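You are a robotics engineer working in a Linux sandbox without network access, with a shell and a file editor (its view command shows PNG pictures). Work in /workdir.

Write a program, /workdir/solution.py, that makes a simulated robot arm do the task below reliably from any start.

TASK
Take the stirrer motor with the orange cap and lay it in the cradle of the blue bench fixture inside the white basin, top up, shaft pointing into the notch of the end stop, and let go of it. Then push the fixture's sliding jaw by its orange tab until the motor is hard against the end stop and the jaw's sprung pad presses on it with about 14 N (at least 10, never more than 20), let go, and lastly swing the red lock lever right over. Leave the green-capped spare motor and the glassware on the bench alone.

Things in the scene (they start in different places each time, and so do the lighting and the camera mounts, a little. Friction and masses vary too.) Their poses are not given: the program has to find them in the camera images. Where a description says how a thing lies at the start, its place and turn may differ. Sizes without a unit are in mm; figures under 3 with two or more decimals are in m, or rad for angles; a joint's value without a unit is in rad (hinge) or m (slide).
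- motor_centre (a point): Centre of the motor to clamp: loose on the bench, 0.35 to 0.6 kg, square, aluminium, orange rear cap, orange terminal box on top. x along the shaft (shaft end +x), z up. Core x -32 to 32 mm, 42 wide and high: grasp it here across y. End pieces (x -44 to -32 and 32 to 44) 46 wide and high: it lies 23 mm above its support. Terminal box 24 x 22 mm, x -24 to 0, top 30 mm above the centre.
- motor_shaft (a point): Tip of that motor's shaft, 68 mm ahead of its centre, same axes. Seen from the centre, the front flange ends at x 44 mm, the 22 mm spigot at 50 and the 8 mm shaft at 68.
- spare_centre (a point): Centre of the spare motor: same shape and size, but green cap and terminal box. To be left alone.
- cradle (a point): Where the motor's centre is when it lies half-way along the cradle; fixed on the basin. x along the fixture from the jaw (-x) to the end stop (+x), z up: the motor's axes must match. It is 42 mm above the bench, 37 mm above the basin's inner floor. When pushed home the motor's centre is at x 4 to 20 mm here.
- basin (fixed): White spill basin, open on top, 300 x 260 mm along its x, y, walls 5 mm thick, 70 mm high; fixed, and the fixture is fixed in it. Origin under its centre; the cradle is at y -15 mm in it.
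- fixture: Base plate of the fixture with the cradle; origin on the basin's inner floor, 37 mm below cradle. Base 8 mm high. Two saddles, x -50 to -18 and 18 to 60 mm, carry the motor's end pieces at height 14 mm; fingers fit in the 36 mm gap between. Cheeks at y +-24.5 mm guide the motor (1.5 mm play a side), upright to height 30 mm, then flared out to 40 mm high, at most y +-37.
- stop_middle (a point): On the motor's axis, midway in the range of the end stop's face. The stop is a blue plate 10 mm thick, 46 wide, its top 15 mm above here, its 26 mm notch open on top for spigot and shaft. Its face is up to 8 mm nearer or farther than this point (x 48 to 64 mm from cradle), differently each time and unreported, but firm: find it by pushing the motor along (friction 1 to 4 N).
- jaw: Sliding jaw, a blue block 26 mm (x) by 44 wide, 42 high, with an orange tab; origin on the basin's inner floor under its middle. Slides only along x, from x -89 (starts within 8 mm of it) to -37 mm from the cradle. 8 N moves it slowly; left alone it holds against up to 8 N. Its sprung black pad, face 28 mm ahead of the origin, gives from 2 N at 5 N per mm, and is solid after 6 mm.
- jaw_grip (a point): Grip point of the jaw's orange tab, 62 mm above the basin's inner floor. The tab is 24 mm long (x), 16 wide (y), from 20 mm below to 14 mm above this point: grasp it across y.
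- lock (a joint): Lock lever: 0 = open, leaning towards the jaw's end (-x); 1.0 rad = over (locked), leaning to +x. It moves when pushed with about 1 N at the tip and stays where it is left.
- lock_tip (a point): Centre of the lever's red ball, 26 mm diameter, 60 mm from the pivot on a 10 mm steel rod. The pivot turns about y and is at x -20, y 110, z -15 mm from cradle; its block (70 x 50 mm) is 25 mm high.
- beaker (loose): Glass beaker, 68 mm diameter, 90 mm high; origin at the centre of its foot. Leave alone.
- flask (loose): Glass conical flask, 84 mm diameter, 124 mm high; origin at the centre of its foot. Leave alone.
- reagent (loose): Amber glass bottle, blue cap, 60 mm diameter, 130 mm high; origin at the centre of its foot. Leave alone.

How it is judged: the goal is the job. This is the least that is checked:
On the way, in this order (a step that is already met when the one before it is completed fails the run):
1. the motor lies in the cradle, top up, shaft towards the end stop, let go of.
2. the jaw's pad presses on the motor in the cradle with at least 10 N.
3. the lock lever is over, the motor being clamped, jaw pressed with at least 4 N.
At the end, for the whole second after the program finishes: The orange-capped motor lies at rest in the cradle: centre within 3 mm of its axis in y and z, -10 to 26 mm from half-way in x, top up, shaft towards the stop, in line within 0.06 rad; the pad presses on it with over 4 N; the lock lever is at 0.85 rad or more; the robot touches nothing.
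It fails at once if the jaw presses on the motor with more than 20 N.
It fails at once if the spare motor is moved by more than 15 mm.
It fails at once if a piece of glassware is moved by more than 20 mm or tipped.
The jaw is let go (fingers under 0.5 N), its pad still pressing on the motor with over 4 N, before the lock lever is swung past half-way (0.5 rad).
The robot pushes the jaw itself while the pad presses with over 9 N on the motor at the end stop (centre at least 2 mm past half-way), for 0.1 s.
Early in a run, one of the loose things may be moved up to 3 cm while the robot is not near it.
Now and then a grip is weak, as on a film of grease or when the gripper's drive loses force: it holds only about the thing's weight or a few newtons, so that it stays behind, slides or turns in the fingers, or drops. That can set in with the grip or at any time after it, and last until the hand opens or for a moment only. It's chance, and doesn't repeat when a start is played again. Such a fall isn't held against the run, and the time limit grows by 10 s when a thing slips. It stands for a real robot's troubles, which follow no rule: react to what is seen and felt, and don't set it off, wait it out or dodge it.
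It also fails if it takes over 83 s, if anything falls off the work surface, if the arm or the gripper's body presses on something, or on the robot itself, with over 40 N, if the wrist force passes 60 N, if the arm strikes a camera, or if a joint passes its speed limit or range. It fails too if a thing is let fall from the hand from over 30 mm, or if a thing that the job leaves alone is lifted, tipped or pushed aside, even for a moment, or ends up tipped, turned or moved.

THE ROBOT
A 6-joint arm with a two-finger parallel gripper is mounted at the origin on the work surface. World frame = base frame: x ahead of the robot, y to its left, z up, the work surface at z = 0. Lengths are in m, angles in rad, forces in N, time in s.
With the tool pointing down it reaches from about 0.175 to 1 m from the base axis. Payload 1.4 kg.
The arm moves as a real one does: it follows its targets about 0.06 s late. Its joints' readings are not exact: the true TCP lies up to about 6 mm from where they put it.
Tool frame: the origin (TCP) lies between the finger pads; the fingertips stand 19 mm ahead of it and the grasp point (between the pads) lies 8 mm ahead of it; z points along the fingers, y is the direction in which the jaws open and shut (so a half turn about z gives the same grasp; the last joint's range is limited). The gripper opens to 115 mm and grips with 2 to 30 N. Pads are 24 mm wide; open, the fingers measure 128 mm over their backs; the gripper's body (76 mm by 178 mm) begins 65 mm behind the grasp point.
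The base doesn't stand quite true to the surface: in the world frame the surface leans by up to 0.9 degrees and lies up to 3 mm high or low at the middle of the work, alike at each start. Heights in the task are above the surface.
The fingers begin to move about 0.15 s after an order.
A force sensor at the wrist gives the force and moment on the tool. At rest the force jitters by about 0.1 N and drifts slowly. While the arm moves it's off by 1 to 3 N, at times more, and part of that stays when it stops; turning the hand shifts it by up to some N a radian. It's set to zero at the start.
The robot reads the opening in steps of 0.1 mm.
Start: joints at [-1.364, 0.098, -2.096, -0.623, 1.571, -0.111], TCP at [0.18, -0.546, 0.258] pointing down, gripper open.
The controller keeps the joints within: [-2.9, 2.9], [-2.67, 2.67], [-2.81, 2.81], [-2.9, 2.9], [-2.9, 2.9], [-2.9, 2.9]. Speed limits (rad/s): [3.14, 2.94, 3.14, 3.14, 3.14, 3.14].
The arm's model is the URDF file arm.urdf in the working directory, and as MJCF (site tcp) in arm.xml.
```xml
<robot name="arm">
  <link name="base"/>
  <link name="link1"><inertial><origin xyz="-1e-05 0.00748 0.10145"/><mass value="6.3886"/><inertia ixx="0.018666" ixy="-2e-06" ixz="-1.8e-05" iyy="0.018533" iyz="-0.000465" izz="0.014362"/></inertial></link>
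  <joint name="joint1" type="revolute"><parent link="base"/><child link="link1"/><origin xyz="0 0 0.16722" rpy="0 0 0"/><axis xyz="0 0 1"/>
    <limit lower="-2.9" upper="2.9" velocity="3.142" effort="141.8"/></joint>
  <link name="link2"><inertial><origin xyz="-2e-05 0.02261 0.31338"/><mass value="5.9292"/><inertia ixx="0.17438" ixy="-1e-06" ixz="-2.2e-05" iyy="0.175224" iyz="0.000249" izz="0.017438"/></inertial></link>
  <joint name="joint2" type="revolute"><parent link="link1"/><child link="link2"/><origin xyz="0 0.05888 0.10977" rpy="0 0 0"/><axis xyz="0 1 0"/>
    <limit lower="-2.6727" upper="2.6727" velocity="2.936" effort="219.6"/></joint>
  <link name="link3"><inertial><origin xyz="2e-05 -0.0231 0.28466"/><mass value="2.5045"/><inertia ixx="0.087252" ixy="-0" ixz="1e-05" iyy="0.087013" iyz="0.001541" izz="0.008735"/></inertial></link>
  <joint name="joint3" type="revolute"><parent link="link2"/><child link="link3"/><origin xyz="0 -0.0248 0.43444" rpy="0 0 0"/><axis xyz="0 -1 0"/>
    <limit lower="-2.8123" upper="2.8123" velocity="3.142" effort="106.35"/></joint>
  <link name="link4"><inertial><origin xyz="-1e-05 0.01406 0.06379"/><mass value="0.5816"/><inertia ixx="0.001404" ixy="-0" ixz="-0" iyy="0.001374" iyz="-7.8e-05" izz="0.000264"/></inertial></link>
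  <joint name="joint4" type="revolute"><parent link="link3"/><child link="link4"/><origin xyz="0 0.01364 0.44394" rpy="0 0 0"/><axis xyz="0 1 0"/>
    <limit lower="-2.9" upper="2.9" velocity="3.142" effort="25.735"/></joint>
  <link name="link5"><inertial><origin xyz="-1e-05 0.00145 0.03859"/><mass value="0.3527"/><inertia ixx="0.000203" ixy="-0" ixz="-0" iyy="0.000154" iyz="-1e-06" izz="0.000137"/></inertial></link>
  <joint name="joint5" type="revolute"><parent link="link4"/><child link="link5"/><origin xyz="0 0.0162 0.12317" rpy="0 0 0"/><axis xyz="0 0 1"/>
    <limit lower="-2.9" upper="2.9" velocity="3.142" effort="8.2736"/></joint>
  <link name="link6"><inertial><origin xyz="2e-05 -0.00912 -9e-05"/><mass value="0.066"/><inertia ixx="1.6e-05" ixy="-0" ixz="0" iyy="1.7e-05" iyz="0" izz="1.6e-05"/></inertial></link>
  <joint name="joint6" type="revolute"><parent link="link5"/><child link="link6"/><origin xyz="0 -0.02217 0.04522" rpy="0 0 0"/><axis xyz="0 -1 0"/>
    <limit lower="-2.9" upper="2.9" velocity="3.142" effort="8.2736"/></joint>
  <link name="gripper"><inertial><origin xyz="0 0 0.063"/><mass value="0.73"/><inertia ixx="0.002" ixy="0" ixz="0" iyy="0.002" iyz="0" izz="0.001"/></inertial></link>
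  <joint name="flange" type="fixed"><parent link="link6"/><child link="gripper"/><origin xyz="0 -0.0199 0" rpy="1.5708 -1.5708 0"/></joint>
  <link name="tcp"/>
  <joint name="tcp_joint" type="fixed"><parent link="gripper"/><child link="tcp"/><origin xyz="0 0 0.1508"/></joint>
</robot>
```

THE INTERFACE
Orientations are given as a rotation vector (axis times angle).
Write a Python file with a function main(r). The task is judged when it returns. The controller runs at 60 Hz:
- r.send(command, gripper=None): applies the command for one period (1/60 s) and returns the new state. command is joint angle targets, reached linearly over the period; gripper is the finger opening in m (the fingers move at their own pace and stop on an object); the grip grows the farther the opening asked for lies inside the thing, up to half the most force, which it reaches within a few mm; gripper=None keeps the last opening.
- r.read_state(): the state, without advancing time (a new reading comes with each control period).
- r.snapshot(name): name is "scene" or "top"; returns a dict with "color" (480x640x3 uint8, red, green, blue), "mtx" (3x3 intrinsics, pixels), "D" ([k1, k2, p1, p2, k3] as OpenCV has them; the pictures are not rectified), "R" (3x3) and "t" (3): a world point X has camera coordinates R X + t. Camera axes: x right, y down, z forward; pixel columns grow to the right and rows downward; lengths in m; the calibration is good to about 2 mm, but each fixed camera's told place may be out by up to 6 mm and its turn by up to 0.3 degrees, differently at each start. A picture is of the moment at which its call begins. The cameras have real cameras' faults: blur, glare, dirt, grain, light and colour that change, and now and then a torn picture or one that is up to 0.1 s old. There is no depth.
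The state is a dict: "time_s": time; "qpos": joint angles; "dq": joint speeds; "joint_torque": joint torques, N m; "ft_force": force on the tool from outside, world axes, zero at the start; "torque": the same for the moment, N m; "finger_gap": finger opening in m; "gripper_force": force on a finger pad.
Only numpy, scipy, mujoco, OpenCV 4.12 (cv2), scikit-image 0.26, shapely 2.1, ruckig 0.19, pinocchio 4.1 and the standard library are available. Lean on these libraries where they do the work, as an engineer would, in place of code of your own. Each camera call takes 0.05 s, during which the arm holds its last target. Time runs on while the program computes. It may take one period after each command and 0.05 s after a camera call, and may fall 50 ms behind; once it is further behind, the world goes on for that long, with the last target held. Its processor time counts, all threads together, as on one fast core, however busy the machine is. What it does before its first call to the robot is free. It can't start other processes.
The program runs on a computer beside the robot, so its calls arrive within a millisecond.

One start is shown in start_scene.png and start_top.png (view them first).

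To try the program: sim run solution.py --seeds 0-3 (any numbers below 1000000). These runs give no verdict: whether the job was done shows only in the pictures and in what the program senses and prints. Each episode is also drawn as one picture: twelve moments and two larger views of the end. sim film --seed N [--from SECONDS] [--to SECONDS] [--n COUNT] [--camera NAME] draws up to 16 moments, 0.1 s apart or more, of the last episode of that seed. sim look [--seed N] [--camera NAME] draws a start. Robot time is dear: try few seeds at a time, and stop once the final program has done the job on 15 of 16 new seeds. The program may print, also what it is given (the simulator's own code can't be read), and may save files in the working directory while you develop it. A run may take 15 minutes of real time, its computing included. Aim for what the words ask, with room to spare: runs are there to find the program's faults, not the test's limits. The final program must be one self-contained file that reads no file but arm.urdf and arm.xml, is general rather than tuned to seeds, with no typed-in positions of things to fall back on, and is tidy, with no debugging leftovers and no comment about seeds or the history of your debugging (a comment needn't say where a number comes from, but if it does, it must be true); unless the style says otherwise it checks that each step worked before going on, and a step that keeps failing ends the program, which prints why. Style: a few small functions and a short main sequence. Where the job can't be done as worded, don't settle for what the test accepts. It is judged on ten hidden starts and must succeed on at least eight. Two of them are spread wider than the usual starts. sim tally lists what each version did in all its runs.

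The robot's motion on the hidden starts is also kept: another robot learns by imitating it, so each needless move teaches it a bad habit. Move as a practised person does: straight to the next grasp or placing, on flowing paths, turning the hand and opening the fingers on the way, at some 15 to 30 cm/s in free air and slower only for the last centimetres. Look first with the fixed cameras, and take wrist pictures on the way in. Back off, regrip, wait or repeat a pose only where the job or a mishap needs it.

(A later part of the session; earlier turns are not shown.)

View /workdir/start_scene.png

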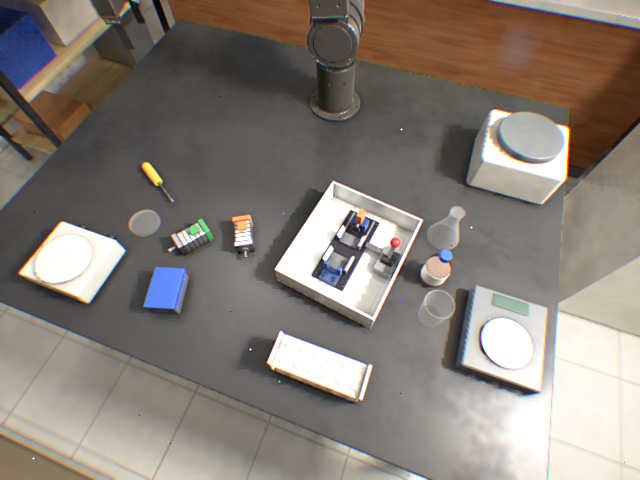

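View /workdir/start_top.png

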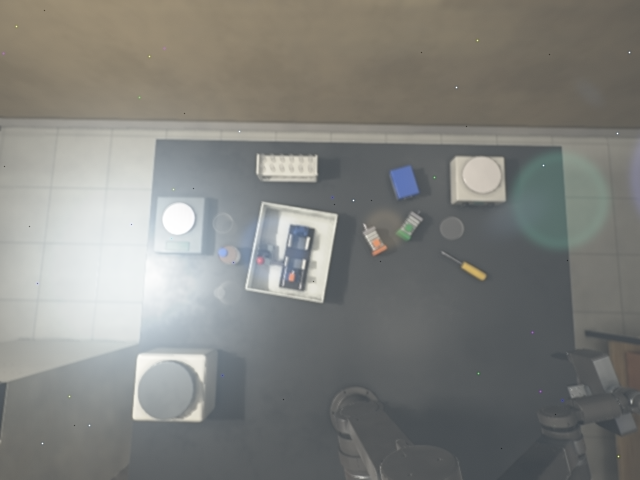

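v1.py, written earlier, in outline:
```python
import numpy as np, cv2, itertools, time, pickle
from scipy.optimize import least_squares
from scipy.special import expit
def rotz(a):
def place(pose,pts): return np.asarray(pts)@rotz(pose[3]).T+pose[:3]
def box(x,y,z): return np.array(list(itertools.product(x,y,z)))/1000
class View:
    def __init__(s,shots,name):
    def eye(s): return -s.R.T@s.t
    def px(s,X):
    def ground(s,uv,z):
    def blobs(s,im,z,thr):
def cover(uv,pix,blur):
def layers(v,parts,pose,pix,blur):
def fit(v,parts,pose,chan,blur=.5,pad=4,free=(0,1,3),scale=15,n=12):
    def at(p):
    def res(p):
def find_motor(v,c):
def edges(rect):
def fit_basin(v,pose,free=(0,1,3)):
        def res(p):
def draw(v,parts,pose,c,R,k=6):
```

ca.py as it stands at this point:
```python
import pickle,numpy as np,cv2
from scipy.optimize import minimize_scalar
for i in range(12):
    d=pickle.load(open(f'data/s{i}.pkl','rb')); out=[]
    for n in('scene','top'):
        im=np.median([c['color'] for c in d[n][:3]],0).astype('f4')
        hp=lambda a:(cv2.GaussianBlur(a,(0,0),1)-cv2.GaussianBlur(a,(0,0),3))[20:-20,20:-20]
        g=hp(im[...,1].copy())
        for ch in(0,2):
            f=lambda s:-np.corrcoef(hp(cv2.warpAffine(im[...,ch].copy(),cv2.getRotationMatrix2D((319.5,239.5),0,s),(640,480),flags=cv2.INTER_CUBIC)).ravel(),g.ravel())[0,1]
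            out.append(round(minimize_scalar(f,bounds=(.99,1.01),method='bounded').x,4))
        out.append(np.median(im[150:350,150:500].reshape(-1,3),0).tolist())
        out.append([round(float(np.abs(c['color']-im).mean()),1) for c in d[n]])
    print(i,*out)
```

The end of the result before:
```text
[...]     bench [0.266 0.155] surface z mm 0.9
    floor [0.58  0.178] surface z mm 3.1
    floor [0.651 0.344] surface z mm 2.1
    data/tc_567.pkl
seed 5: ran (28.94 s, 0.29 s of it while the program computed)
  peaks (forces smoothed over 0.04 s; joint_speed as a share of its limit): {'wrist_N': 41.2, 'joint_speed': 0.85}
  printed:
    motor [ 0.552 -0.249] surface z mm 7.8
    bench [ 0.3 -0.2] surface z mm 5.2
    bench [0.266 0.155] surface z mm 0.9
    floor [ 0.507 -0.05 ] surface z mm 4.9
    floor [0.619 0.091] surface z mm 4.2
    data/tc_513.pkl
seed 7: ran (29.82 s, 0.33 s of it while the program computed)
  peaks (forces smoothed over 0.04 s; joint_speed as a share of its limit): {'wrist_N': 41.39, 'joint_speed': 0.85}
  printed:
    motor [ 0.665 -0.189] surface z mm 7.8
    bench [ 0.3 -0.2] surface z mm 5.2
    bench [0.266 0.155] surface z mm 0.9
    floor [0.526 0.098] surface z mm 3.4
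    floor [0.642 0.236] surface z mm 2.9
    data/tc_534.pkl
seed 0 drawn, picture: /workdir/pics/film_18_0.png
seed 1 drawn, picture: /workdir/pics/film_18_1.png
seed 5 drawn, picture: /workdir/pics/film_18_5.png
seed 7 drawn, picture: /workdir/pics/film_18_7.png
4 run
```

```bash
cd /workdir; cat > hg.py <<'E'
import glob,pickle,numpy as np,cv2
from v1 import *
np.set_printoptions(precision=1,suppress=True,linewidth=200)
T=np.array([[.609,-.146,6.9],[.3,-.2,5.2],[.266,.155,.95],[.528,.126,3.2],[.656,.253,2.9],[.602,-.285,8.6],[.58,.178,3.1],[.651,.344,2.1],[.552,-.249,7.8],[.507,-.05,4.9],[.619,.091,4.2],[.665,-.189,7.8],[.526,.098,3.4],[.642,.236,2.9]])
A=np.c_[np.ones(len(T)),T[:,:2]];c=np.linalg.lstsq(A,T[:,2])[0];print(c.tolist(),A@c-T[:,2])
def outline(corners,sign,n=12):
    # edges of a polygon: points, tangents, polarity
    c=np.array(corners,float)/1000; t=np.linspace(.1,.9,n)[:,None]
    return [(a+t*(b-a),np.tile((b-a)/np.linalg.norm(b-a),(n,1)),np.full(n,sign)) for a,b in zip(c[:-1],c[1:])]
def align(v,E,pose,span,steps=13):
    P,Tn,S=[np.concatenate(k) for k in zip(*E)]
    uv=v.px(place(pose,P)); t=v.px(place(pose,P+.001*Tn))-uv; n=np.c_[t[:,1],-t[:,0]]/np.linalg.norm(t,axis=1)[:,None]
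    J=np.array([((v.px(place(pose+d,P))-uv)*n).sum(1) for d in np.diag(span)[[0,1,3]]])
    reach=int(np.abs(J).sum(0).max()*8)+20; s=np.arange(-reach,reach+1)/8
    X=(uv[:,None]+s[:,None]*n[:,None]).astype('f4'); g=cv2.GaussianBlur(v.grey,(0,0),.6)
    pr=cv2.remap(g,X[...,0],X[...,1],cv2.INTER_CUBIC); d=np.roll(pr,-4,1)-np.roll(pr,4,1); d[:,:4]=d[:,-4:]=0
    d=np.where(S[:,None]==0,np.abs(d),np.clip(d*S[:,None],0,None)); d/=cv2.dilate(d,np.ones((1,25)))+6
    best=np.zeros(3)
    for w in(1,.2,.04):
        G=best+w*np.array(list(itertools.product(*[np.linspace(-1,1,steps*2-1 if w==1 else 9) if k else [0] for k in np.array(span)[[0,1,3]]])))
        sc=d[np.arange(len(d)),np.clip(np.rint(G@J*8).astype(int)+reach,0,2*reach)].mean(1); best=G[sc.argmax()]
    return pose+np.insert(best,2,0)*span,sc.max()
def hand(w=20,y=84,zt=140,zb=66,cam='scene'):
    E=outline([(w,-y,zt),(w,y,zt),(-w,y,zt),(-w,-y,zt),(w,-y,zt)],1)
    return E
D=[]
for f in sorted(glob.glob('data/tc_*')+glob.glob('data/ex_*')):
    e=pickle.load(open(f,'rb'));o=survey(e['d'])
    for tag,p,st,sh in e['pics']:
        if p[0]>.4: D.append((f,tag,p,View(sh['scene'],'scene'),View(sh['top'],'top'),o['scene'][1]-o['top'][1]))
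if __name__=='__main__':
  sp=np.array([.018,.018,0,0])
  for w in(19,20,21,22):
    print(w,[round(np.mean([align(d[3],hand(w,y),d[2],sp)[1] for d in D]),3) for y in(82,83,84,85,86)])
  for f,tag,p,s,t,dB in D:
    a,qa=align(s,hand(),p,sp);b,qb=align(t,hand(),p,sp)
    print(f[5:11],'%8s'%tag,p[:3]*1e3,(a-p)[:2]*1e3,'%.2f'%qa,(b-p)[:2]*1e3,'%.2f'%qb,(a-b-dB)[:2]*1e3)
E
OMP_NUM_THREADS=1 python hg.py
```

```text
[0.5538757851714666, 7.8200399085307986, -11.165824330975864] [ 0.  -0.1 -0.   0.1 -0.  -0.2  0.  -0.3 -0.1  0.2  0.2  0.1  0.2  0. ]
19 [np.float64(0.599), np.float64(0.625), np.float64(0.591), np.float64(0.588), np.float64(0.614)]
20 [np.float64(0.622), np.float64(0.648), np.float64(0.614), np.float64(0.613), np.float64(0.638)]
21 [np.float64(0.6), np.float64(0.625), np.float64(0.59), np.float64(0.59), np.float64(0.616)]
22 [np.float64(0.552), np.float64(0.577), np.float64(0.541), np.float64(0.54), np.float64(0.566)]
ex_534    hover [ 651.2 -198.9  133.2] [-7.3 -2. ] 0.58 [ 0.2 -0.5] 0.52 [-4.2 -4.6]
ex_534     down [ 652.3 -199.4   31.6] [-7.7 -0.8] 0.65 [2.3 2.5] 0.56 [-6.6 -6.4]
ex_534  grasped [ 652.5 -199.4   31.9] [-7.5 -1. ] 0.65 [0.2 1. ] 0.55 [-4.4 -5.1]
ex_534   lifted [ 651.9 -199.2  147.3] [-7.1 -1.9] 0.55 [1.7 1.9] 0.49 [-5.6 -6.9]
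ex_534    above [533.  168.2  88.1] [-9.8  3.4] 0.67 [-2.   1.5] 0.57 [-4.4 -1.3]
ex_534   placed [534.7 166.7  60.8] [-10.3   4. ] 0.65 [-3.2  2. ] 0.56 [-3.8 -1.2]
ex_608    hover [ 555.3 -249.3  133.5] [-7.1  0. ] 0.53 [12.2  5. ] 0.54 [-6.7 -6. ]
ex_608     down [ 556.  -249.5   31.7] [-5.8  0.4] 0.53 [3.8 0.2] 0.57 [ 3.  -0.7]
ex_608  grasped [ 556.2 -249.6   32. ] [-6.4  1. ] 0.51 [4.5 0.7] 0.54 [ 1.7 -0.7]
ex_608   lifted [ 555.4 -249.1  147.1] [-12.4   7.9] 0.50 [ 5.  -0.4] 0.54 [-4.8  7.3]
ex_608    above [607.2 127.   87.6] [-8.4  3.5] 0.61 [6.4 6.8] 0.51 [-2.2 -4.2]
ex_608   placed [610.9 125.   58. ] [-9.   4.7] 0.64 [5.6 7.7] 0.58 [-2.1 -3.9]
ex_608  overtab [521.3 118.  117.8] [-9.   2.3] 0.65 [6.  6.5] 0.57 [-2.4 -5.2]
ex_608      tab [522.8 111.7  77.6] [-9.2  5.2] 0.71 [4.9 8.8] 0.56 [-1.5 -4.5]
ex_608   pushed [569.3 116.7  73.5] [-6.   5.6] 0.73 [8.8 9.7] 0.55 [-2.2 -5. ]
tc_513   hmotor [ 551.3 -249.1  130.7] [-3.7 -5.8] 0.50 [-1.1  1.5] 0.69 [-2.9 -2.4]
tc_513    motor [ 552.5 -249.6   70.8] [-3.2 -5.2] 0.51 [-1.   2.6] 0.70 [-2.5 -2.9]
tc_513   hfloor [501.3 -48.5 127.1] [-5.5 -4.5] 0.59 [2.6 1.9] 0.62 [-8.3 -1.4]
tc_513    floor [506.7 -49.8  28.7] [-5.  -3.5] 0.54 [-2.3  2.6] 0.62 [-3.  -1.2]
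tc_513   hfloor [617.7  90.5 129.3] [-4.1 -1.1] 0.60 [-0.4  3.4] 0.69 [-4.   0.4]
tc_513    floor [619.4  91.   28.1] [-4.7 -1. ] 0.62 [4.5 3.4] 0.58 [-9.4  0.6]
tc_534   hmotor [ 663.7 -189.   130.4] [-7.3 -1.3] 0.56 [0.7 0.5] 0.55 [-4.7 -5. ]
tc_534    motor [ 665.2 -189.6   70.9] [-7.3 -0.8] 0.64 [0.2 1.3] 0.57 [-4.2 -5.2]
tc_534   hfloor [520.4  98.1 126.8] [-8.3  2.1] 0.71 [3.2 1. ] 0.66 [-8.1 -2. ]
tc_534    floor [526.3  98.3  27.3] [-10.3   2.8] 0.71 [-2.4  0.2] 0.63 [-4.6 -0.5]
tc_534   hfloor [640.4 235.8 129.3] [-7.5  4.5] 0.71 [-0.9  2.5] 0.65 [-3.3 -1.1]
tc_534    floor [642.2 236.4  26.8] [-8.5  4.3] 0.69 [-2.6  2.5] 0.59 [-2.5 -1.3]
tc_542   hmotor [ 608.5 -146.1  130.5] [-10.5  -5.5] 0.61 [4.9 2.6] 0.65 [-3.7 -5.4]
tc_542    motor [ 609.9 -146.4   69.9] [-11.   -4.9] 0.62 [4.3 3.7] 0.66 [-3.7 -5.9]
tc_542   hfloor [522.2 125.3 126.3] [-11.5  -0.7] 0.63 [10.3  3.2] 0.47 [-10.1  -1.2]
tc_542    floor [528.3 125.8  27. ] [-12.7   0. ] 0.69 [5.2 3.7] 0.52 [-6.3 -1. ]
tc_542   hfloor [653.7 252.6 129.1] [-9.2  1.7] 0.61 [6.8 4. ] 0.51 [-4.3  0.4]
tc_542    floor [655.8 253.4  26.8] [-10.5   1.9] 0.66 [6.2 4.1] 0.45 [-5.   0.4]
tc_567   hmotor [ 601.6 -285.2  130.6] [ 0.  -0.4] 0.67 [-2.8  9.4] 0.58 [-3.1 -0.9]
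tc_567    motor [ 602.8 -285.6   71.6] [-0.4  0.2] 0.66 [-3.  10.3] 0.59 [-3.3 -1.4]
tc_567   hfloor [573.5 177.9 126.1] [-0.4  2.2] 0.59 [ 0.5 10.5] 0.65 [-6.8  0.5]
tc_567    floor [579.7 178.5  26.9] [-2.8  1.9] 0.60 [-5.5 11.2] 0.64 [-3.3 -0.5]
tc_567   hfloor [649.3 343.3 129.1] [-1.9  3. ] 0.50 [-4.1 11.5] 0.67 [-3.6  0.3]
tc_567    floor [651.1 344.1  26. ] [-3.4  3.2] 0.60 [-6.  11.5] 0.68 [-3.3  0.5]
```

```bash
cd /workdir; cat > hg2.py <<'E'
from hg import *
sp=np.array([.018,.018,0,0]);zt=148
def rect(v,pose,P):
    uv=v.px(place(pose,P.reshape(-1,3)/1000)).reshape(*P.shape[:2],2).astype('f4'); return cv2.remap(v.rgb,uv[...,0],uv[...,1],cv2.INTER_CUBIC)
Y,X=np.meshgrid(np.arange(-110,110,.25),np.arange(-40,40,.25)); top=np.dstack([X,Y,X*0+zt])
Y,Z=np.meshgrid(np.arange(-110,110,.25),np.arange(170,-30,-.25)); front=np.dstack([Z*0+20,Y,Z])
cols=[]
for sel in(lambda p:p[1]<-.1,lambda p:p[1]>-.1):
    a=[];b=[]
    for f,tag,p,s,t,dB in D:
        q,sc=align(s,hand(20,83,zt),p,sp)
        if sel(p) and sc>.55: a.append(rect(s,q,top)); b.append(rect(s,q,front))
    im=np.vstack([np.mean(a,0),np.mean(b,0)]); im=np.clip((im-60)*1.6,0,255).astype('u1')
    for y in range(-100,101,10): cv2.line(im,((y+110)*4,0),((y+110)*4,12),(0,255,0))
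    for z in range(0,171,10): cv2.line(im,(0,320+(170-z)*4),(12,320+(170-z)*4),(0,255,0)); cv2.putText(im,str(z),(14,324+(170-z)*4),0,.4,(0,255,0))
    cols.append(im)
cv2.imwrite('z.png',np.hstack(cols)[...,::-1])
rows=[]
O=[survey(pickle.load(open(f'data/s{i}.pkl','rb'))) for i in range(12)]
for n,z in(('top',-29),('scene',-29),('scene',0)):
    X,Y=np.meshgrid(np.arange(-160,160,.25),np.arange(60,-60,-.25)); P=np.dstack([X,Y,X*0+z])
    im=np.clip(np.mean([rect(o[n][0],o[n][1],P) for o in O],0),0,255).astype('u1')
    for x in range(-150,151,10): cv2.line(im,((x+160)*4,0),((x+160)*4,12 if x%50 else 30),(255,0,0))
    for y in range(-50,51,10): cv2.line(im,(0,(60-y)*4),(20,(60-y)*4),(255,0,0))
    rows.append(im)
cv2.imwrite('z2.png',np.vstack(rows)[...,::-1])
E
OMP_NUM_THREADS=1 python hg2.py
```

View /workdir/z.png

View /workdir/z2.png

```text
[0.5538757851714666, 7.8200399085307986, -11.165824330975864] [ 0.  -0.1 -0.   0.1 -0.  -0.2  0.  -0.3 -0.1  0.2  0.2  0.1  0.2  0. ]
```

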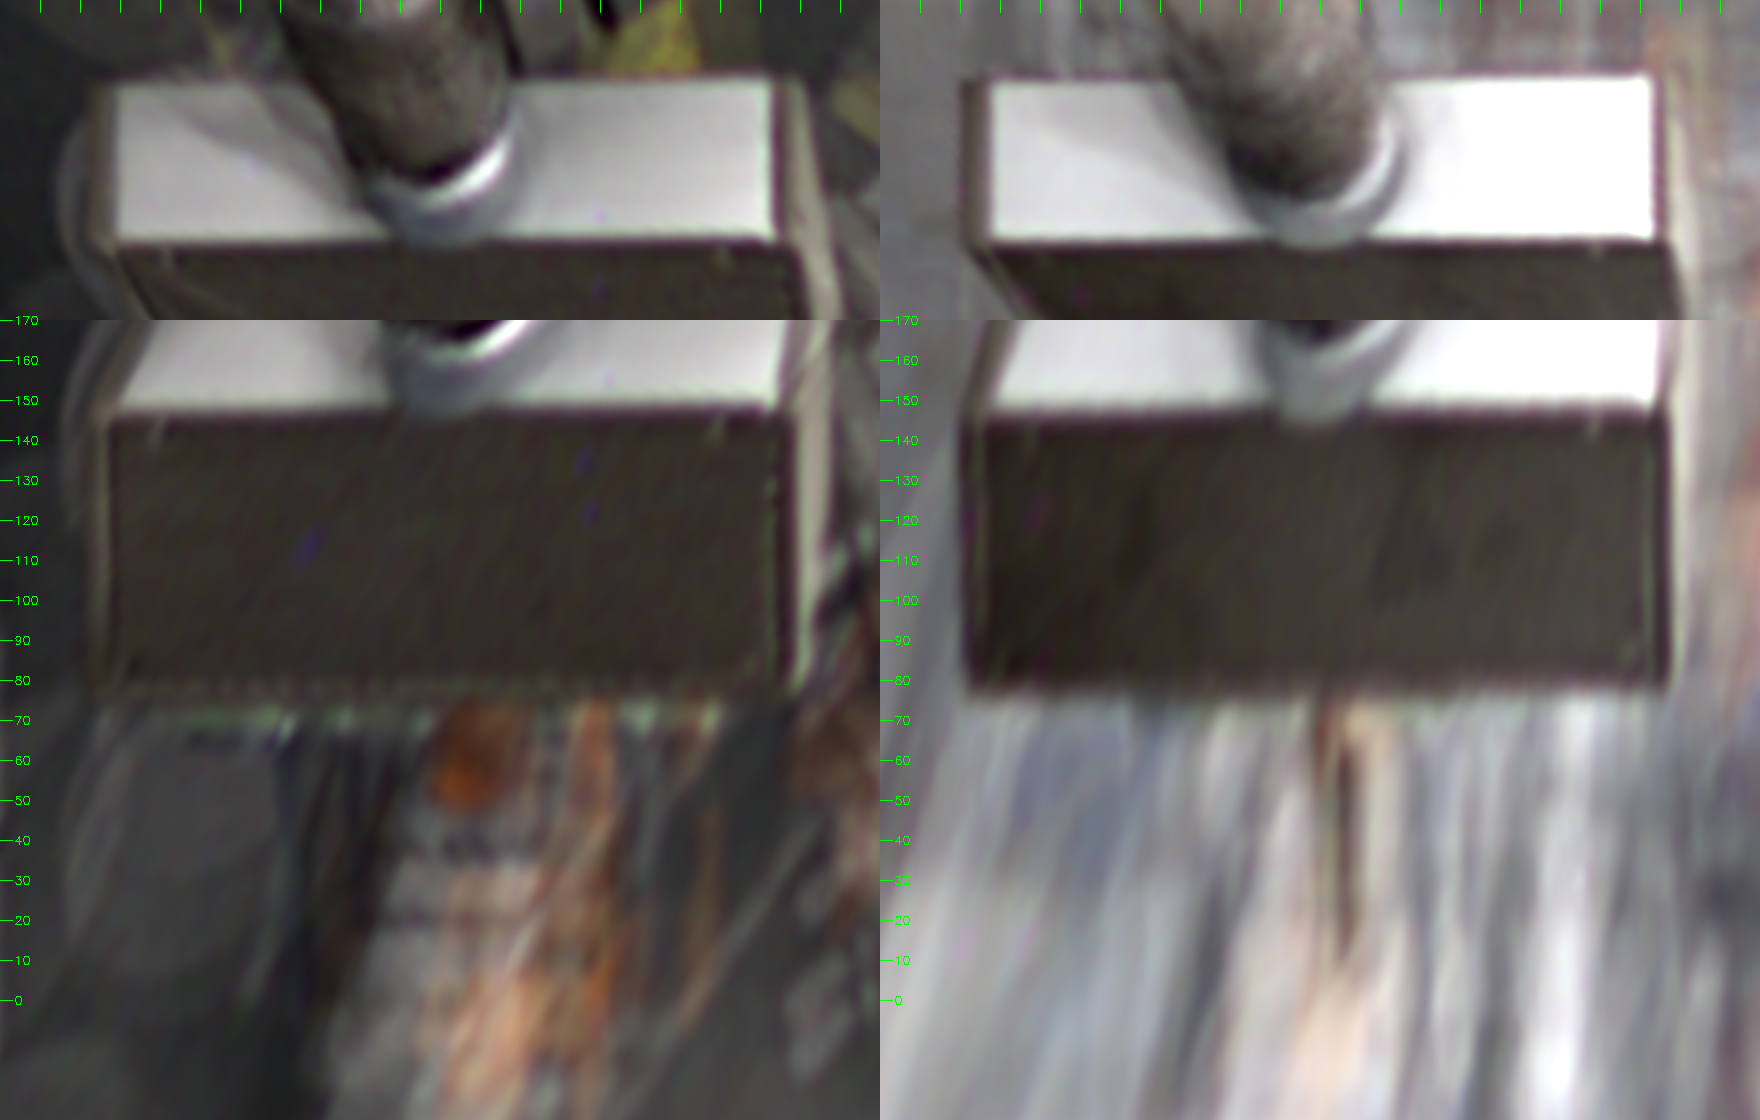

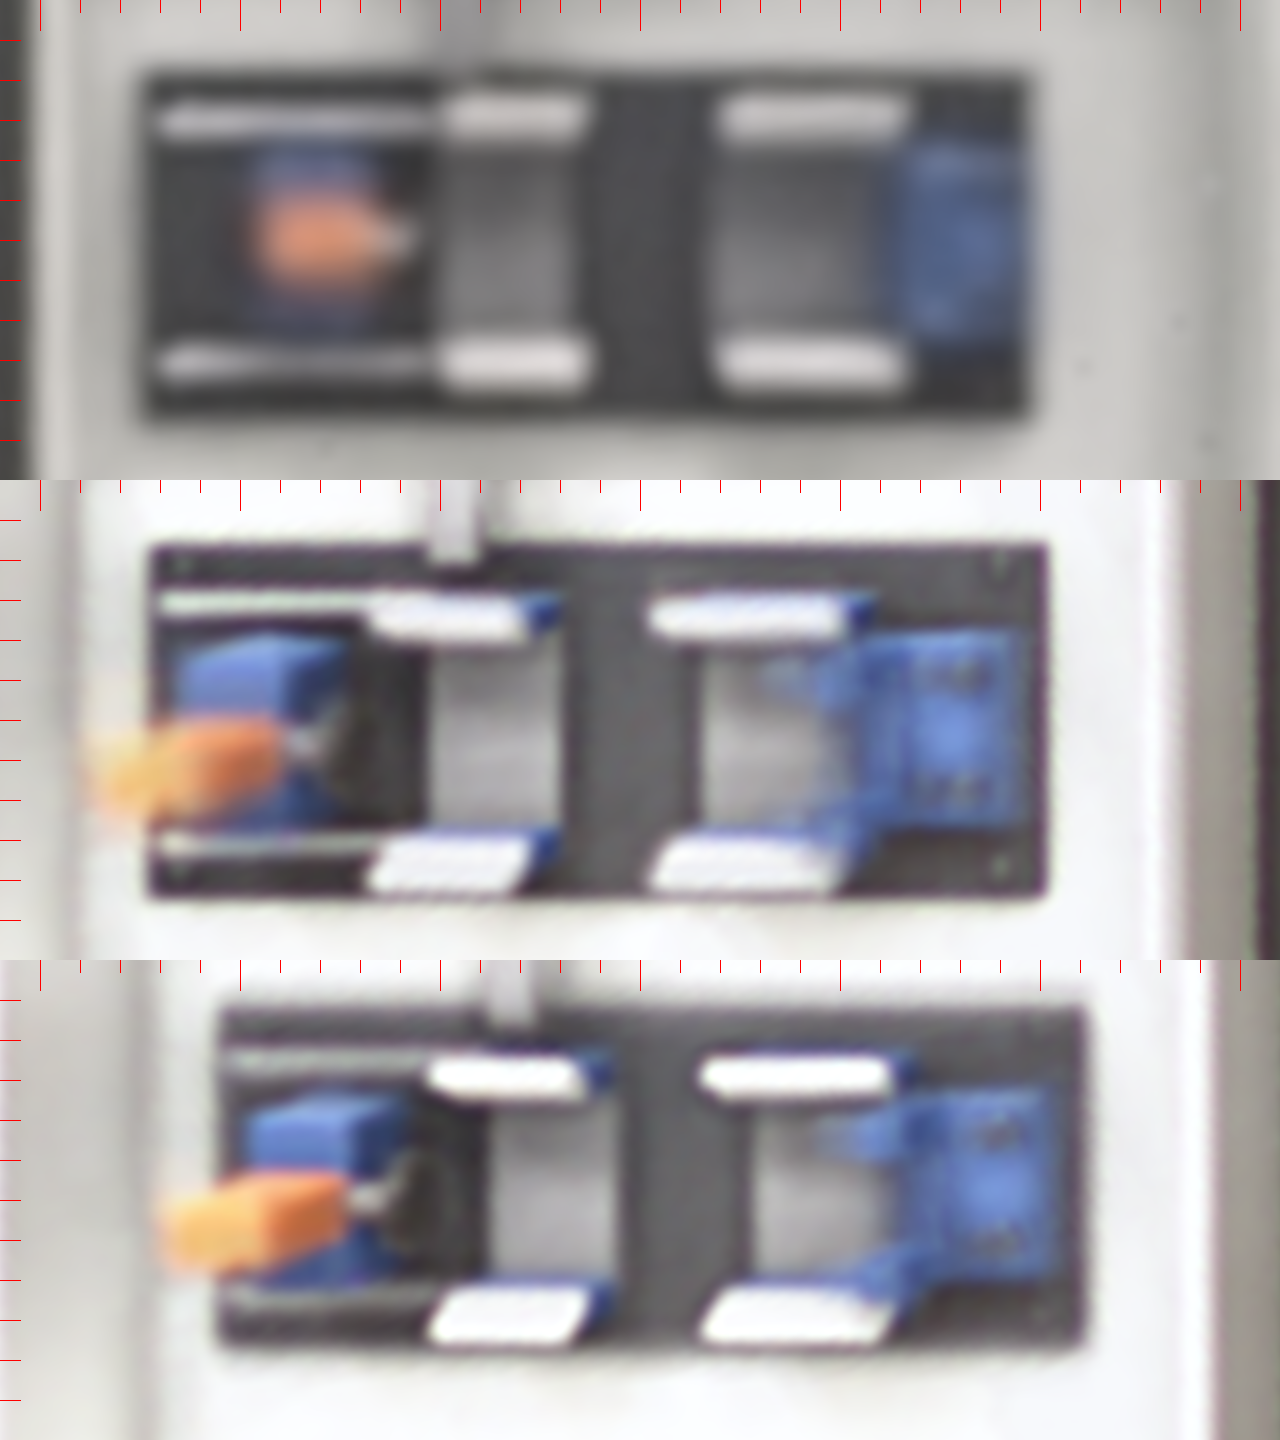

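```bash
cd /workdir; cat > solution.py <<'E'
"""Lay the orange-capped motor in the cradle, clamp it with the sliding jaw and lock the lever.

A pose is an array (x, y, z, yaw) in m and rad; the hand always points down. Offsets from a
pose and the shapes of things are in mm. The scene camera's calibration is too rough for the
cradle, so before each close approach the hand is found in the same picture as its goal, and
the goal is corrected by the difference between where the hand is seen and where it is.
"""
import itertools

import cv2
import mujoco
import numpy as np
from scipy.optimize import least_squares
from scipy.special import expit

RATE = 60
TRIES = 3

# Calibration of this cell.
BENCH = (0.00055, 0.0078, -0.0112)  # z = a + b x + c y, measured by touching the bench
FRINGE = (0.9946, 1.0, 1.0059)      # zooms that undo the lens's colour fringes (red, green, blue)

# Finger openings (m), speeds (m/s) and forces (N).
OPEN, GRIP, SHUT = 0.060, 0.030, 0.004
FAST, NEAR = 0.28, 0.10
CLAMP, BUMP = 14.0, 15.0

GRASP = 14    # TCP above the motor's centre (mm): the motor hangs a little below the pads
CARRY = 90    # TCP above the cradle (mm) at which the motor clears the basin's rim


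class Failed(Exception):
    """A step could not be done."""


# ---------------------------------------------------------------- geometry

def turn(yaw):
    c, s = np.cos(yaw), np.sin(yaw)
    return np.array([[c, -s, 0], [s, c, 0], [0, 0, 1]])


def to_world(pose, mm):
    return np.asarray(mm) / 1000 @ turn(pose[3]).T + pose[:3]


def to_local(pose, point):
    return (point[:3] - pose[:3]) @ turn(pose[3]) * 1000


def at(pose, x, y, z):
    return np.r_[to_world(pose, (x, y, z)), pose[3]]


def on_bench(point, height, yaw):
    return np.r_[point[:2], np.dot(BENCH, (1, point[0], point[1])) + height / 1000, yaw]


def box(x, y, z):
    return np.array(list(itertools.product(x, y, z)), float)


def rectangle(x, y, z):
    """The four edges of a level rectangle, anticlockwise."""
    corners = np.array([(x[0], y[0], z), (x[1], y[0], z), (x[1], y[1], z), (x[0], y[1], z)], float)
    return np.stack([corners, np.roll(corners, -1, axis=0)], axis=1)


# Nearer parts come first; the first three are orange.
MOTOR = [box((-24, 0), (-11, 11), (21, 30)), box((-44, -32), (-23, 23), (23, 23)),
         box((32, 44), (-23, 23), (23, 23)), box((-32, 32), (-21, 21), (21, 21)),
         box((50, 68), (-4, 4), (-3, 3)), box((-32, 44), (-21, 21), (-21, 21)),
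         box((-44, -32), (-23, 23), (-23, 23))]
ORANGE_PARTS = [0, 1, 6]
RIM = rectangle((-150, 150), (-115, 145), 28)      # from the cradle
HAND_TOP = rectangle((-20, 20), (-82.5, 82.5), 147)  # the hand's bright top face, from the TCP
BALL_OPEN, BALL_OVER, TAB = np.array([(-49, 110, 38), (9, 110, 38), (-85, 0, 27)])


# ---------------------------------------------------------------- seeing

class View:
    """The median of three scene pictures, split into the colours that mark the things."""

    def __init__(self, shots):
        self.camera = shots[0]
        a, b, c = (shot["color"] for shot in shots)
        median = np.maximum(np.minimum(a, b), np.minimum(np.maximum(a, b), c))
        planes = [cv2.warpAffine(plane, cv2.getRotationMatrix2D((319.5, 239.5), 0, zoom), (640, 480))
                  for plane, zoom in zip(cv2.split(median.astype(np.float32)), FRINGE)]
        red, green, blue = (p * (110 / np.median(p[120:360:4, 120:520:4])) for p in planes)
        self.grey = green
        self.orange = np.maximum(np.minimum(red - blue, 3 * (red - green)), 0)
        self.red = np.maximum(red - green - 2 * np.abs(green - blue), 0)
        self.eye = -self.camera["R"].T @ self.camera["t"]

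    def pixels(self, points):
        rays = (points - self.eye) @ (self.camera["mtx"] @ self.camera["R"]).T
        return rays[..., :2] / rays[..., 2:]

    def spots(self, colour, height, count):
        """The strongest patches of a colour within reach, as points `height` mm above the bench."""
        soft = cv2.GaussianBlur(colour, (0, 0), 3)
        rows, cols = np.nonzero((soft > 15) & (soft == cv2.dilate(soft, np.ones((21, 21)))))
        points = []
        for row, col in sorted(zip(rows, cols), key=lambda peak: -soft[peak]):
            patch = cv2.getRectSubPix(colour, (25, 25), (float(col), float(row)))
            m = cv2.moments(np.maximum(patch - 0.4 * soft[row, col], 0))
            pixel = (col - 12 + m["m10"] / m["m00"], row - 12 + m["m01"] / m["m00"], 1)
            ray = np.linalg.solve(self.camera["mtx"] @ self.camera["R"], pixel)
            point = self.eye + ray * (height / 1000 + BENCH[0] - self.eye[2]) / ray[2]
            if point[0] > 0.15 and np.hypot(*point[:2]) < 0.95:
                points.append(point)
        return points[:count]


def fit_edges(view, edges, pose, span):
    """Move pose by up to span (x, y, yaw) until the edges enclose a bright area; also a 0..1 score."""
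    share = np.linspace(0.08, 0.92, 16)[:, None, None]
    points = (edges[:, 0] + share * (edges[:, 1] - edges[:, 0])).reshape(-1, 3)
    ahead = points + 0.01 * np.tile(edges[:, 1] - edges[:, 0], (len(share), 1))
    uv = view.pixels(to_world(pose, points))
    along = view.pixels(to_world(pose, ahead)) - uv
    inward = along[:, ::-1] * (1, -1) / np.linalg.norm(along, axis=1, keepdims=True)
    axes = np.array([np.insert(d, 2, 0) for d in np.diag(span) if d.any()])
    shifts = np.array([((view.pixels(to_world(pose + d, points)) - uv) * inward).sum(1) for d in axes])

    # Brightness steps across each edge point, every eighth of a pixel.
    reach = int(10 * np.abs(shifts).sum(0).max()) + 20
    probe = (uv[:, None] + np.arange(-reach - 4, reach + 5)[:, None] / 8 * inward[:, None]).astype(np.float32)
    profile = cv2.remap(cv2.GaussianBlur(view.grey, (0, 0), 0.6), probe, None, cv2.INTER_CUBIC)
    step = np.maximum(profile[:, 8:] - profile[:, :-8], 0)
    step /= cv2.dilate(step, np.ones((1, 25))) + 6

    best = np.zeros(len(axes))
    for width, count in ((1, 21), (0.15, 9), (0.04, 9)):
        grid = best + list(itertools.product(np.linspace(-width, width, count), repeat=len(axes)))
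        scores = step[np.arange(len(step)), np.rint(8 * grid @ shifts).astype(int) + reach].mean(1)
        best = grid[scores.argmax()]
    return pose + best @ axes, scores.max()


def find_cradle(view):
    """Guess the basin's pose from the red ball and the orange tab, then fit its outline."""
    fits = []
    baseline = (BALL_OPEN - TAB)[:2] / 1000
    for ball, tab in itertools.product(view.spots(view.red, 80, 2), view.spots(view.orange, 69, 6)):
        line = (ball - tab)[:2]
        if abs(np.hypot(*line) - np.hypot(*baseline)) < 0.02:
            yaw = np.arctan2(line[1], line[0]) - np.arctan2(baseline[1], baseline[0])
            pose = on_bench(ball - turn(yaw) @ BALL_OPEN / 1000, 42, yaw)
            outline = RIM.copy()
            eye = to_local(pose, view.eye)
            for edge in outline:
                if np.cross(edge[1] - edge[0], eye - edge[0])[2] < 0:
                    edge[:, 2] = -42  # a wall that faces the camera is outlined by its foot
            pose, _ = fit_edges(view, outline, pose, (0.015, 0.015, 0.12))
            fits.append(fit_edges(view, outline, pose, (0.004, 0.004, 0.02)))
    pose, score = max(fits, key=lambda fit: fit[1], default=(None, 0))
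    return pose if score > 0.5 else None


def motor_layers(view, pose, pixels):
    """The share of each pixel taken by each part of the motor and, last, by the background."""
    free, layers = np.ones(len(pixels)), []
    for part in MOTOR:
        hull = cv2.convexHull(view.pixels(to_world(pose, part)).astype(np.float32))[:, 0]
        sides = np.roll(hull, -1, axis=0) - hull
        inward = sides[:, ::-1] * (-1, 1) / np.linalg.norm(sides, axis=1, keepdims=True)
        depth = (inward @ pixels.T - (inward * hull).sum(1, keepdims=True)).min(0)
        layers.append(free * expit(depth / 0.55))
        free = free - layers[-1]
    return np.array(layers + [free]).T


def pixels_around(view, points, margin):
    mask = np.zeros((480, 640), np.uint8)
    hull = cv2.convexHull(np.rint(view.pixels(points)).astype(np.int32))
    cv2.fillConvexPoly(mask, hull, 1)
    cv2.polylines(mask, [hull], True, 1, 2 * margin)
    return cv2.findNonZero(mask)[:, 0]


def orange_match(view, pose):
    """Correlation between the orange in the picture and that of a motor at this pose."""
    pixels = pixels_around(view, to_world(pose, box((-48, 12), (-26, 26), (-23, 30))), 2)
    drawn = motor_layers(view, pose, pixels)[:, ORANGE_PARTS].sum(1)
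    return np.corrcoef(drawn, view.orange[pixels[:, 1], pixels[:, 0]])[0, 1]


def fit_motor(view, pose, shading):
    """Refine x, y and yaw by drawing the motor; `shading` weighs brightness against orange."""
    pixels = pixels_around(view, to_world(pose, np.vstack(MOTOR)), 3)
    seen = np.dstack([view.orange, shading * view.grey])[pixels[:, 1], pixels[:, 0]]
    axes = np.diag([0.001, 0.001, 0, 0.02])[[0, 1, 3]]

    def misfit(p):
        layers = motor_layers(view, pose + (p - 3) @ axes, pixels)
        colours = np.linalg.solve(layers.T @ layers + 1e-3 * np.eye(layers.shape[1]), layers.T @ seen)
        return (layers @ colours - seen).ravel()

    fit = least_squares(misfit, np.full(3, 3.0), loss="soft_l1", f_scale=15, diff_step=0.03,
                        ftol=1e-3, max_nfev=12)
    return pose + (fit.x - 3) @ axes


def find_motor(view, cradle, near=None):
    """The orange-capped motor, lying top up on the bench, in the basin or on the fixture."""
    guesses = []
    for spot in view.spots(view.orange, 45, 5):
        if near is not None and np.hypot(*(spot - near[:3])[:2]) > 0.08:
            continue
        x, y, _ = to_local(cradle, spot)
        height = 42 if abs(x + 25) < 50 and abs(y) < 35 else 28 if abs(x) < 145 and abs(y - 15) < 125 else 23
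        spot = spot + (view.eye - spot) * (height - 23) / 1000 / view.eye[2]
        guesses += [at(on_bench(spot, height, yaw), 28, 0, 0) for yaw in np.linspace(-np.pi, np.pi, 20, False)]
    if not guesses:
        return None
    pose = max(guesses, key=lambda guess: orange_match(view, guess))
    in_basin = pose[2] - on_bench(pose, 25, 0)[2] > 0
    pose = fit_motor(view, fit_motor(view, pose, 0), 0 if in_basin else 0.4)
    return pose if orange_match(view, pose) > 0.75 else None


def find_offset(view, hand):
    """What has to be added to a pose seen near the hand to get the pose the arm must be told."""
    seen, score = fit_edges(view, HAND_TOP, hand, (0.02, 0.02, 0))
    return hand - seen if score > 0.4 else None


def lever_is_over(view, cradle):
    balls = [to_local(cradle, spot) for spot in view.spots(view.red, 80, 2)]
    return any(np.hypot(*(ball - BALL_OVER)[:2]) < 7 for ball in balls)


# ---------------------------------------------------------------- moving

class Arm:
    """Cartesian control of the downward-pointing hand."""

    def __init__(self, robot):
        self.model = mujoco.MjModel.from_xml_path("arm.xml")
        self.data = mujoco.MjData(self.model)
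        self.robot = robot
        self.state = robot.read_state()
        self.joints = np.array(self.state["qpos"])
        self.target = self.pose()
        self.opening = self.state["finger_gap"]
        self.offset = np.zeros(4)

    def frame(self, joints):
        self.data.qpos[:] = joints
        mujoco.mj_kinematics(self.model, self.data)
        return self.data.site_xpos[0].copy(), self.data.site_xmat[0].reshape(3, 3).copy()

    def pose(self):
        position, axes = self.frame(self.state["qpos"])
        return np.r_[position, np.arctan2(axes[1, 0], axes[0, 0])]

    def force(self):
        """The force on the hand along its heading, to its left and upward."""
        return self.state["ft_force"] @ turn(self.target[3])

    def holding(self):
        return 0.039 < self.state["finger_gap"] < 0.049

    def step(self, target):
        wanted = turn(target[3]) @ np.diag([1.0, -1.0, -1.0])
        jacobian = np.zeros((6, 6))
        for _ in range(2):
            position, axes = self.frame(self.joints)
            mujoco.mj_comPos(self.model, self.data)
            mujoco.mj_jacSite(self.model, self.data, jacobian[:3], jacobian[3:], 0)
            error = np.r_[target[:3] - position, cv2.Rodrigues(wanted @ axes.T)[0].ravel()]
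            self.joints = self.joints + np.linalg.solve(jacobian, error)
        if np.any(np.abs(self.joints) > self.model.jnt_range[:, 1] - 0.02):
            raise Failed("the hand's goal is beyond a joint's range")
        self.target = target
        self.state = self.robot.send(self.joints, self.opening)

    def wait(self, seconds, until=lambda: False):
        for _ in range(round(seconds * RATE)):
            self.step(self.target)
            if until():
                break

    def move(self, *legs, until=lambda: False, ease=0.5):
        """Flow along (pose, speed) legs with rounded corners; False if `until` cut the move short."""
        path = [self.target]
        for pose, speed in legs:
            change = pose - path[-1]
            seconds = max(np.linalg.norm(change[:3]) / speed, abs(change[3]) / 1.3)
            path += list(np.linspace(path[-1], pose, round(seconds * RATE) + 2)[1:])
        window = np.hanning(round(ease * RATE) + 2)[1:-1]
        path = np.pad(path, ((len(window) - 1,) * 2, (0, 0)), "edge")
        for target in np.array([np.convolve(c, window / window.sum(), "valid") for c in path.T]).T[2:]:
            self.step(target)
            if until():
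                return False
        return True

    def bump_guard(self):
        start = self.state["ft_force"]
        return lambda: np.linalg.norm(self.state["ft_force"] - start) > BUMP

    def look(self):
        shots = [self.robot.snapshot("scene") for _ in range(3)]
        self.state = self.robot.read_state()
        return View(shots)


def see(arm, what, find):
    """Look until find(view) gives an answer."""
    for _ in range(TRIES):
        found = find(arm.look())
        if found is not None:
            return found
    raise Failed(f"cannot see {what}")


# ---------------------------------------------------------------- the job

def survey(view):
    cradle = find_cradle(view)
    motor = None if cradle is None else find_motor(view, cradle)
    return None if motor is None else (cradle, motor)


def register(arm, view):
    offset = find_offset(view, arm.pose())
    if offset is not None:
        arm.offset = offset
    return offset


def pick(arm, cradle, motor):
    """Take hold of the motor, looking again on the way in, as it may have been moved."""
    arm.opening = OPEN
    above = at(motor, 0, 0, 105)
    above[:2] += 0.02 * (motor - cradle)[:2] / np.hypot(*(motor - cradle)[:2]) * 0
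    arm.move((above, FAST))
    motor = see(arm, "the hand and the motor",
                lambda view: None if register(arm, view) is None else find_motor(view, cradle, motor)) + arm.offset
    if not arm.move((at(motor, 0, 0, 65), 0.16), (at(motor, 0, 0, GRASP + 15), 0.16), (at(motor, 0, 0, GRASP), 0.07),
                    until=arm.bump_guard(), ease=0.4):
        return False
    arm.opening = GRIP
    arm.wait(0.7, until=lambda: arm.state["gripper_force"] > 12)
    arm.wait(0.1)
    return arm.holding()


def carry(arm, cradle):
    over = at(cradle + arm.offset, -1.5, 0, CARRY)
    lifted = np.r_[arm.target[:2], over[2], arm.target[3]]
    return arm.move((lifted, 0.2), (over, FAST), (at(over, 0, 0, -28), NEAR), until=lambda: not arm.holding())


def lay(arm, cradle):
    """Lower the motor between the cheeks, yielding sideways, until the saddles bear it."""
    see(arm, "the hand", lambda view: register(arm, view))
    seat = at(cradle + arm.offset, -1.5, 0, GRASP)
    free, speed = arm.force(), 0.0
    for _ in range(5 * RATE):
        _, side, up = arm.force() - free
        error = to_local(seat, arm.target)
        if up > 9 or error[2] < -6:
            break
        speed = min(speed + 0.006, 0.008 + 0.003 * max(error[2], 0), 0.08) * (1 if up < 3 else 0.8) + 0.001
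        seat = at(seat, 0, 0.03 * (side - np.clip(side, -1.5, 1.5)), 0)
        arm.step(at(arm.target, *(-0.15 * error[:2]), -1000 * speed / RATE))
    print("lay", to_local(cradle + arm.offset, arm.pose()), arm.force() - free)
    arm.opening = OPEN
    arm.wait(0.6, until=lambda: arm.state["finger_gap"] > 0.052)


def go_behind_tab(arm, cradle):
    fixture = cradle + arm.offset
    guard = arm.bump_guard()

    def watch():
        if to_local(fixture, arm.target)[2] > 48:
            arm.opening = SHUT
        return guard()

    up = arm.target + (0, 0, at(fixture, 0, 0, 72)[2] - arm.target[2], 0)
    return arm.move((up, 0.2), (at(fixture, -119, 0, 72), 0.22), (at(fixture, -119, 0, 36), NEAR), until=watch, ease=0.4)


def clamp(arm, cradle):
    """Push the tab until the force is CLAMP above what the jaw took while it slid freely."""
    fixture = cradle + arm.offset
    free, speed, touched, sliding, drag = arm.force()[0], 0.0, None, [], 8.0
    for _ in range(8 * RATE):
        push = free - arm.force()[0]
        x = to_local(fixture, arm.pose())[0]
        if touched is None and push > 5:
            touched = x
        if touched is not None and 2 < x - touched < 5:
            sliding.append(push)
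            drag = np.clip(np.median(sliding), 6, 10.5)
        if push - drag > CLAMP or x > -64:
            break
        speed = min(speed + 2, 2 + 1.7 * (CLAMP - max(push - drag, 0)))
        arm.step(at(arm.target, speed / RATE, 0, 0))
    arm.wait(0.3)
    print("clamp", touched, x, drag, push, free - arm.force()[0])


def lock(arm, cradle):
    fixture = cradle + arm.offset
    x = min(to_local(fixture, arm.target)[0] - 14, -86)
    arm.move((at(fixture, x, 0, 38), 0.04), (at(fixture, -86, 110, 50), 0.2), (at(fixture, -24, 110, 50), NEAR), ease=0.4)
    free = arm.force()[0]
    arm.move((at(fixture, -11, 110, 50), 0.025), until=lambda: free - arm.force()[0] > 4, ease=0.1)
    print("lock", to_local(fixture, arm.pose()))
    arm.move((at(arm.target, -15, 0, 5), NEAR), (at(arm.target, -25, 0, 50), 0.2), ease=0.4)
    print(lever_is_over(arm.look(), cradle))


def main(r):
    arm = Arm(r)
    try:
        cradle, motor = see(arm, "the basin and the motor", survey)
        print(cradle, motor)
        print(pick(arm, cradle, motor), arm.offset)
        print(carry(arm, cradle))
        lay(arm, cradle)
        print(arm.offset)
        print(go_behind_tab(arm, cradle))
        m = find_motor(arm.look(), cradle, cradle)
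        print("seated", m is not None and (to_local(cradle, m), m[3] - cradle[3]))
        clamp(arm, cradle)
        lock(arm, cradle)
    except Failed as reason:
        print("Stopped:", reason)
E
cat > off.py <<'E'
import glob,pickle,time,numpy as np,cv2,solution as S
np.set_printoptions(precision=1,suppress=True,linewidth=200); U=np.array([1e3,1e3,1e3,57.3])
for f in sorted(glob.glob('data/s*.pkl')):
    d=pickle.load(open(f,'rb')); t=time.time(); v=S.View(d['scene'][:3]); t1=time.time(); c=S.find_cradle(v); t2=time.time(); m=S.find_motor(v,c); t3=time.time()
    print(f,c*U,m is not None and (m*U,round(S.orange_match(v,m),2)),np.diff([t,t1,t2,t3])*1e3)
for f in sorted(glob.glob('data/tc_*')+glob.glob('data/ex_*')):
    e=pickle.load(open(f,'rb')); c,m=S.survey(S.View(e['d']['scene']))
    for tag,p,st,sh in e['pics']:
        if p[0]<.4: continue
        v=S.View(sh['scene']+sh['scene'][1:]); h,s=S.fit_edges(v,S.HAND_TOP,p,(.02,.02,0)); x=''
        if tag in('hover','hmotor','overtab','tab','pushed','grasped','down'):
            q=S.find_motor(v,c); x=None if q is None else (S.to_local(c if 'tab' in tag or tag=='pushed' else m,q),round(S.orange_match(v,q),2),'in hand',S.to_local(h,q))
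        print(f[5:11],'%8s'%tag,p*U,(p-h)[:2]*1e3,'%.2f'%s,x)
E
OMP_NUM_THREADS=1 python off.py
```

```text
data/s0.pkl [536.8 193.6  44.6 -11.3] (array([ 590.3, -149.5,   29.7,   16.2]), np.float64(0.96)) [12.9 42.5 89.2]
data/s1.pkl [570.5 243.1  44.3  10.3] (array([ 592.9, -284.2,   31.2,    1.1]), np.float64(0.97)) [ 7.1 36.1 90.7]
data/s10.pkl [569.7 118.2  45.7  -8.3] (array([ 601.1, -247.8,   30.9,   16.7]), np.float64(0.97)) [ 6.1 33.1 89.7]
data/s11.pkl [467.4 232.   43.6 -10.7] (array([ 432.3, -159.7,   28.4,    1.9]), np.float64(0.96)) [ 5.3 30.9 94.6]
data/s2.pkl [579.4 171.4  45.2  -9.4] (array([ 567.8, -269. ,   30.6,  -40.6]), np.float64(0.95)) [ 6.3 32.5 87.7]
data/s3.pkl [550.9  13.9  46.7   2. ] (array([ 630.1, -155.7,   30.1,    8.5]), np.float64(0.93)) [ 5.5 27.  95.1]
data/s4.pkl [585.9 194.9  45.   -9.7] (array([ 612.7, -268.5,   31.1,  -24.4]), np.float64(0.96)) [ 5.7 31.2 98.9]
data/s5.pkl [514.9  18.7  46.4  -4.9] (array([ 541.1, -241.4,   30.2,  -23.9]), np.float64(0.98)) [  5.7  62.1 116.5]
data/s6.pkl [512.5 187.6  44.5  -2.8] (array([589.2, -88.5,  29.1,  23.1]), np.float64(0.96)) [ 5.2 33.3 87.3]
data/s7.pkl [534.  169.7  44.8  -6.5] (array([ 652.3, -193.8,   30.8,   38.6]), np.float64(0.96)) [ 5.8 34.4 97.7]
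data/s8.pkl [540.4 150.1  45.1   6.3] (array([551.7, -59.9,  28.3,   2.5]), np.float64(0.77)) [ 5.6 33.9 94.7]
data/s9.pkl [603.5 128.3  45.8   6.3] (array([ 554.7, -243.2,   30.6,   38.6]), np.float64(0.96)) [ 5.3 26.3 80.3]
ex_534    hover [ 651.2 -198.9  133.2   38.6] [ 4.2 -4. ] 0.66 (array([ 0., -0., -0.]), np.float64(0.96), 'in hand', array([   4.8,   -2.4, -102.4]))
ex_534     down [ 652.3 -199.4   31.6   38.6] [ 4.9 -4.5] 0.72 None
ex_534  grasped [ 652.5 -199.4   31.9   38.6] [ 4.9 -4.5] 0.71 None
ex_534   lifted [ 651.9 -199.2  147.3   38.6] [ 3.9 -4.8] 0.63 
ex_534    above [533.  168.2  88.1  -6.3] [ 5.4 -5. ] 0.65 
ex_534   placed [534.7 166.7  60.8  -6.4] [ 5.8 -5.5] 0.62 
ex_608    hover [ 555.3 -249.3  133.5   37.9] [ 2.4 -6.6] 0.65 (array([19.6, -5.6,  0.1]), np.float64(0.96), 'in hand', array([  20.8,   -6.8, -102.8]))
ex_608     down [ 556.  -249.5   31.7   38. ] [ 3.1 -7.3] 0.60 (array([21. , -5.6,  0. ]), np.float64(0.96), 'in hand', array([22. , -7.2, -1.1]))
ex_608  grasped [ 556.2 -249.6   32.    38. ] [ 3.1 -7.3] 0.62 (array([19.2,  3.5,  0. ]), np.float64(0.86), 'in hand', array([20. ,  1.9, -1.4]))
ex_608   lifted [ 555.4 -249.1  147.1   38. ] [ 2.  -7.3] 0.58 
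ex_608    above [607.2 127.   87.6   6.2] [ 4.  -5.3] 0.70 
ex_608   placed [610.9 125.   58.    6.2] [ 5.  -6.8] 0.67 
ex_608  overtab [521.3 118.  117.8   6.3] [ 4.3 -4.8] 0.74 (array([12.8, -0.9, -0.1]), np.float64(0.89), 'in hand', array([ 99.4,  -4.8, -72.1]))
ex_608      tab [522.8 111.7  77.6   5.9] [ 4.8 -7.1] 0.77 (array([12.9, -1. , -0.1]), np.float64(0.89), 'in hand', array([ 98.8,  -0.2, -31.9]))
ex_608   pushed [569.3 116.7  73.5   5.9] [ 2.  -7.7] 0.80 (array([18.4, -2.6, -0.1]), np.float64(0.9), 'in hand', array([ 54.8,  -2.2, -27.7]))
tc_513   hmotor [ 551.3 -249.1  130.7  -24.5] [-1.4  0. ] 0.48 (array([ 0.2,  0.7, -0.1]), np.float64(0.93), 'in hand', array([ -13.7,    2.9, -100.5]))
tc_513    motor [ 552.5 -249.6   70.8  -24.4] [-1.4 -1.5] 0.48 
tc_513   hfloor [501.3 -48.5 127.1  -5. ] [0.2 1.1] 0.63 
tc_513    floor [506.7 -49.8  28.7  -5. ] [0.6 0.4] 0.60 
tc_513   hfloor [617.7  90.5 129.3  -5. ] [ 0.6 -1. ] 0.68 
tc_513    floor [619.4  91.   28.1  -5. ] [ 1.6 -1. ] 0.69 
tc_534   hmotor [ 663.7 -189.   130.4   38.6] [ 4.3 -4.2] 0.66 (array([ 0., -0., -0.]), np.float64(0.96), 'in hand', array([-11.1,  -2.7, -99.5]))
tc_534    motor [ 665.2 -189.6   70.9   38.6] [ 4.6 -5. ] 0.72 
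tc_534   hfloor [520.4  98.1 126.8  -6.3] [ 3.7 -4.8] 0.69 
tc_534    floor [526.3  98.3  27.3  -6.3] [ 5.7 -5.2] 0.69 
tc_534   hfloor [640.4 235.8 129.3  -6.3] [ 3.4 -5.3] 0.66 
tc_534    floor [642.2 236.4  26.8  -6.3] [ 5.  -5.3] 0.66 
tc_542   hmotor [ 608.5 -146.1  130.5   15.8] [6.2 0.2] 0.69 (array([-0.7, -0. ,  0.1]), np.float64(0.85), 'in hand', array([ -13. ,    0.2, -100.8]))
tc_542    motor [ 609.9 -146.4   69.9   15.8] [7.7 0.2] 0.68 
tc_542   hfloor [522.2 125.3 126.3 -11.3] [ 6.8 -1.8] 0.63 
tc_542    floor [528.3 125.8  27.  -11.3] [ 8.2 -2.2] 0.65 
tc_542   hfloor [653.7 252.6 129.1 -11.3] [  4.3 -10.6] 0.53 
tc_542    floor [655.8 253.4  26.8 -11.3] [ 7.4 -3. ] 0.61 
tc_567   hmotor [ 601.6 -285.2  130.6    0.9] [-3.8 -7. ] 0.66 None
tc_567    motor [ 602.8 -285.6   71.6    0.9] [-3.7 -7.2] 0.68 
tc_567   hfloor [573.5 177.9 126.1  10.4] [-4.  -3.3] 0.71 
tc_567    floor [579.7 178.5  26.9  10.3] [-1.2 -2.8] 0.72 
tc_567   hfloor [649.3 343.3 129.1  10.3] [-2. -2.] 0.62 
tc_567    floor [651.1 344.1  26.   10.3] [ 0.2 -2. ] 0.68
```

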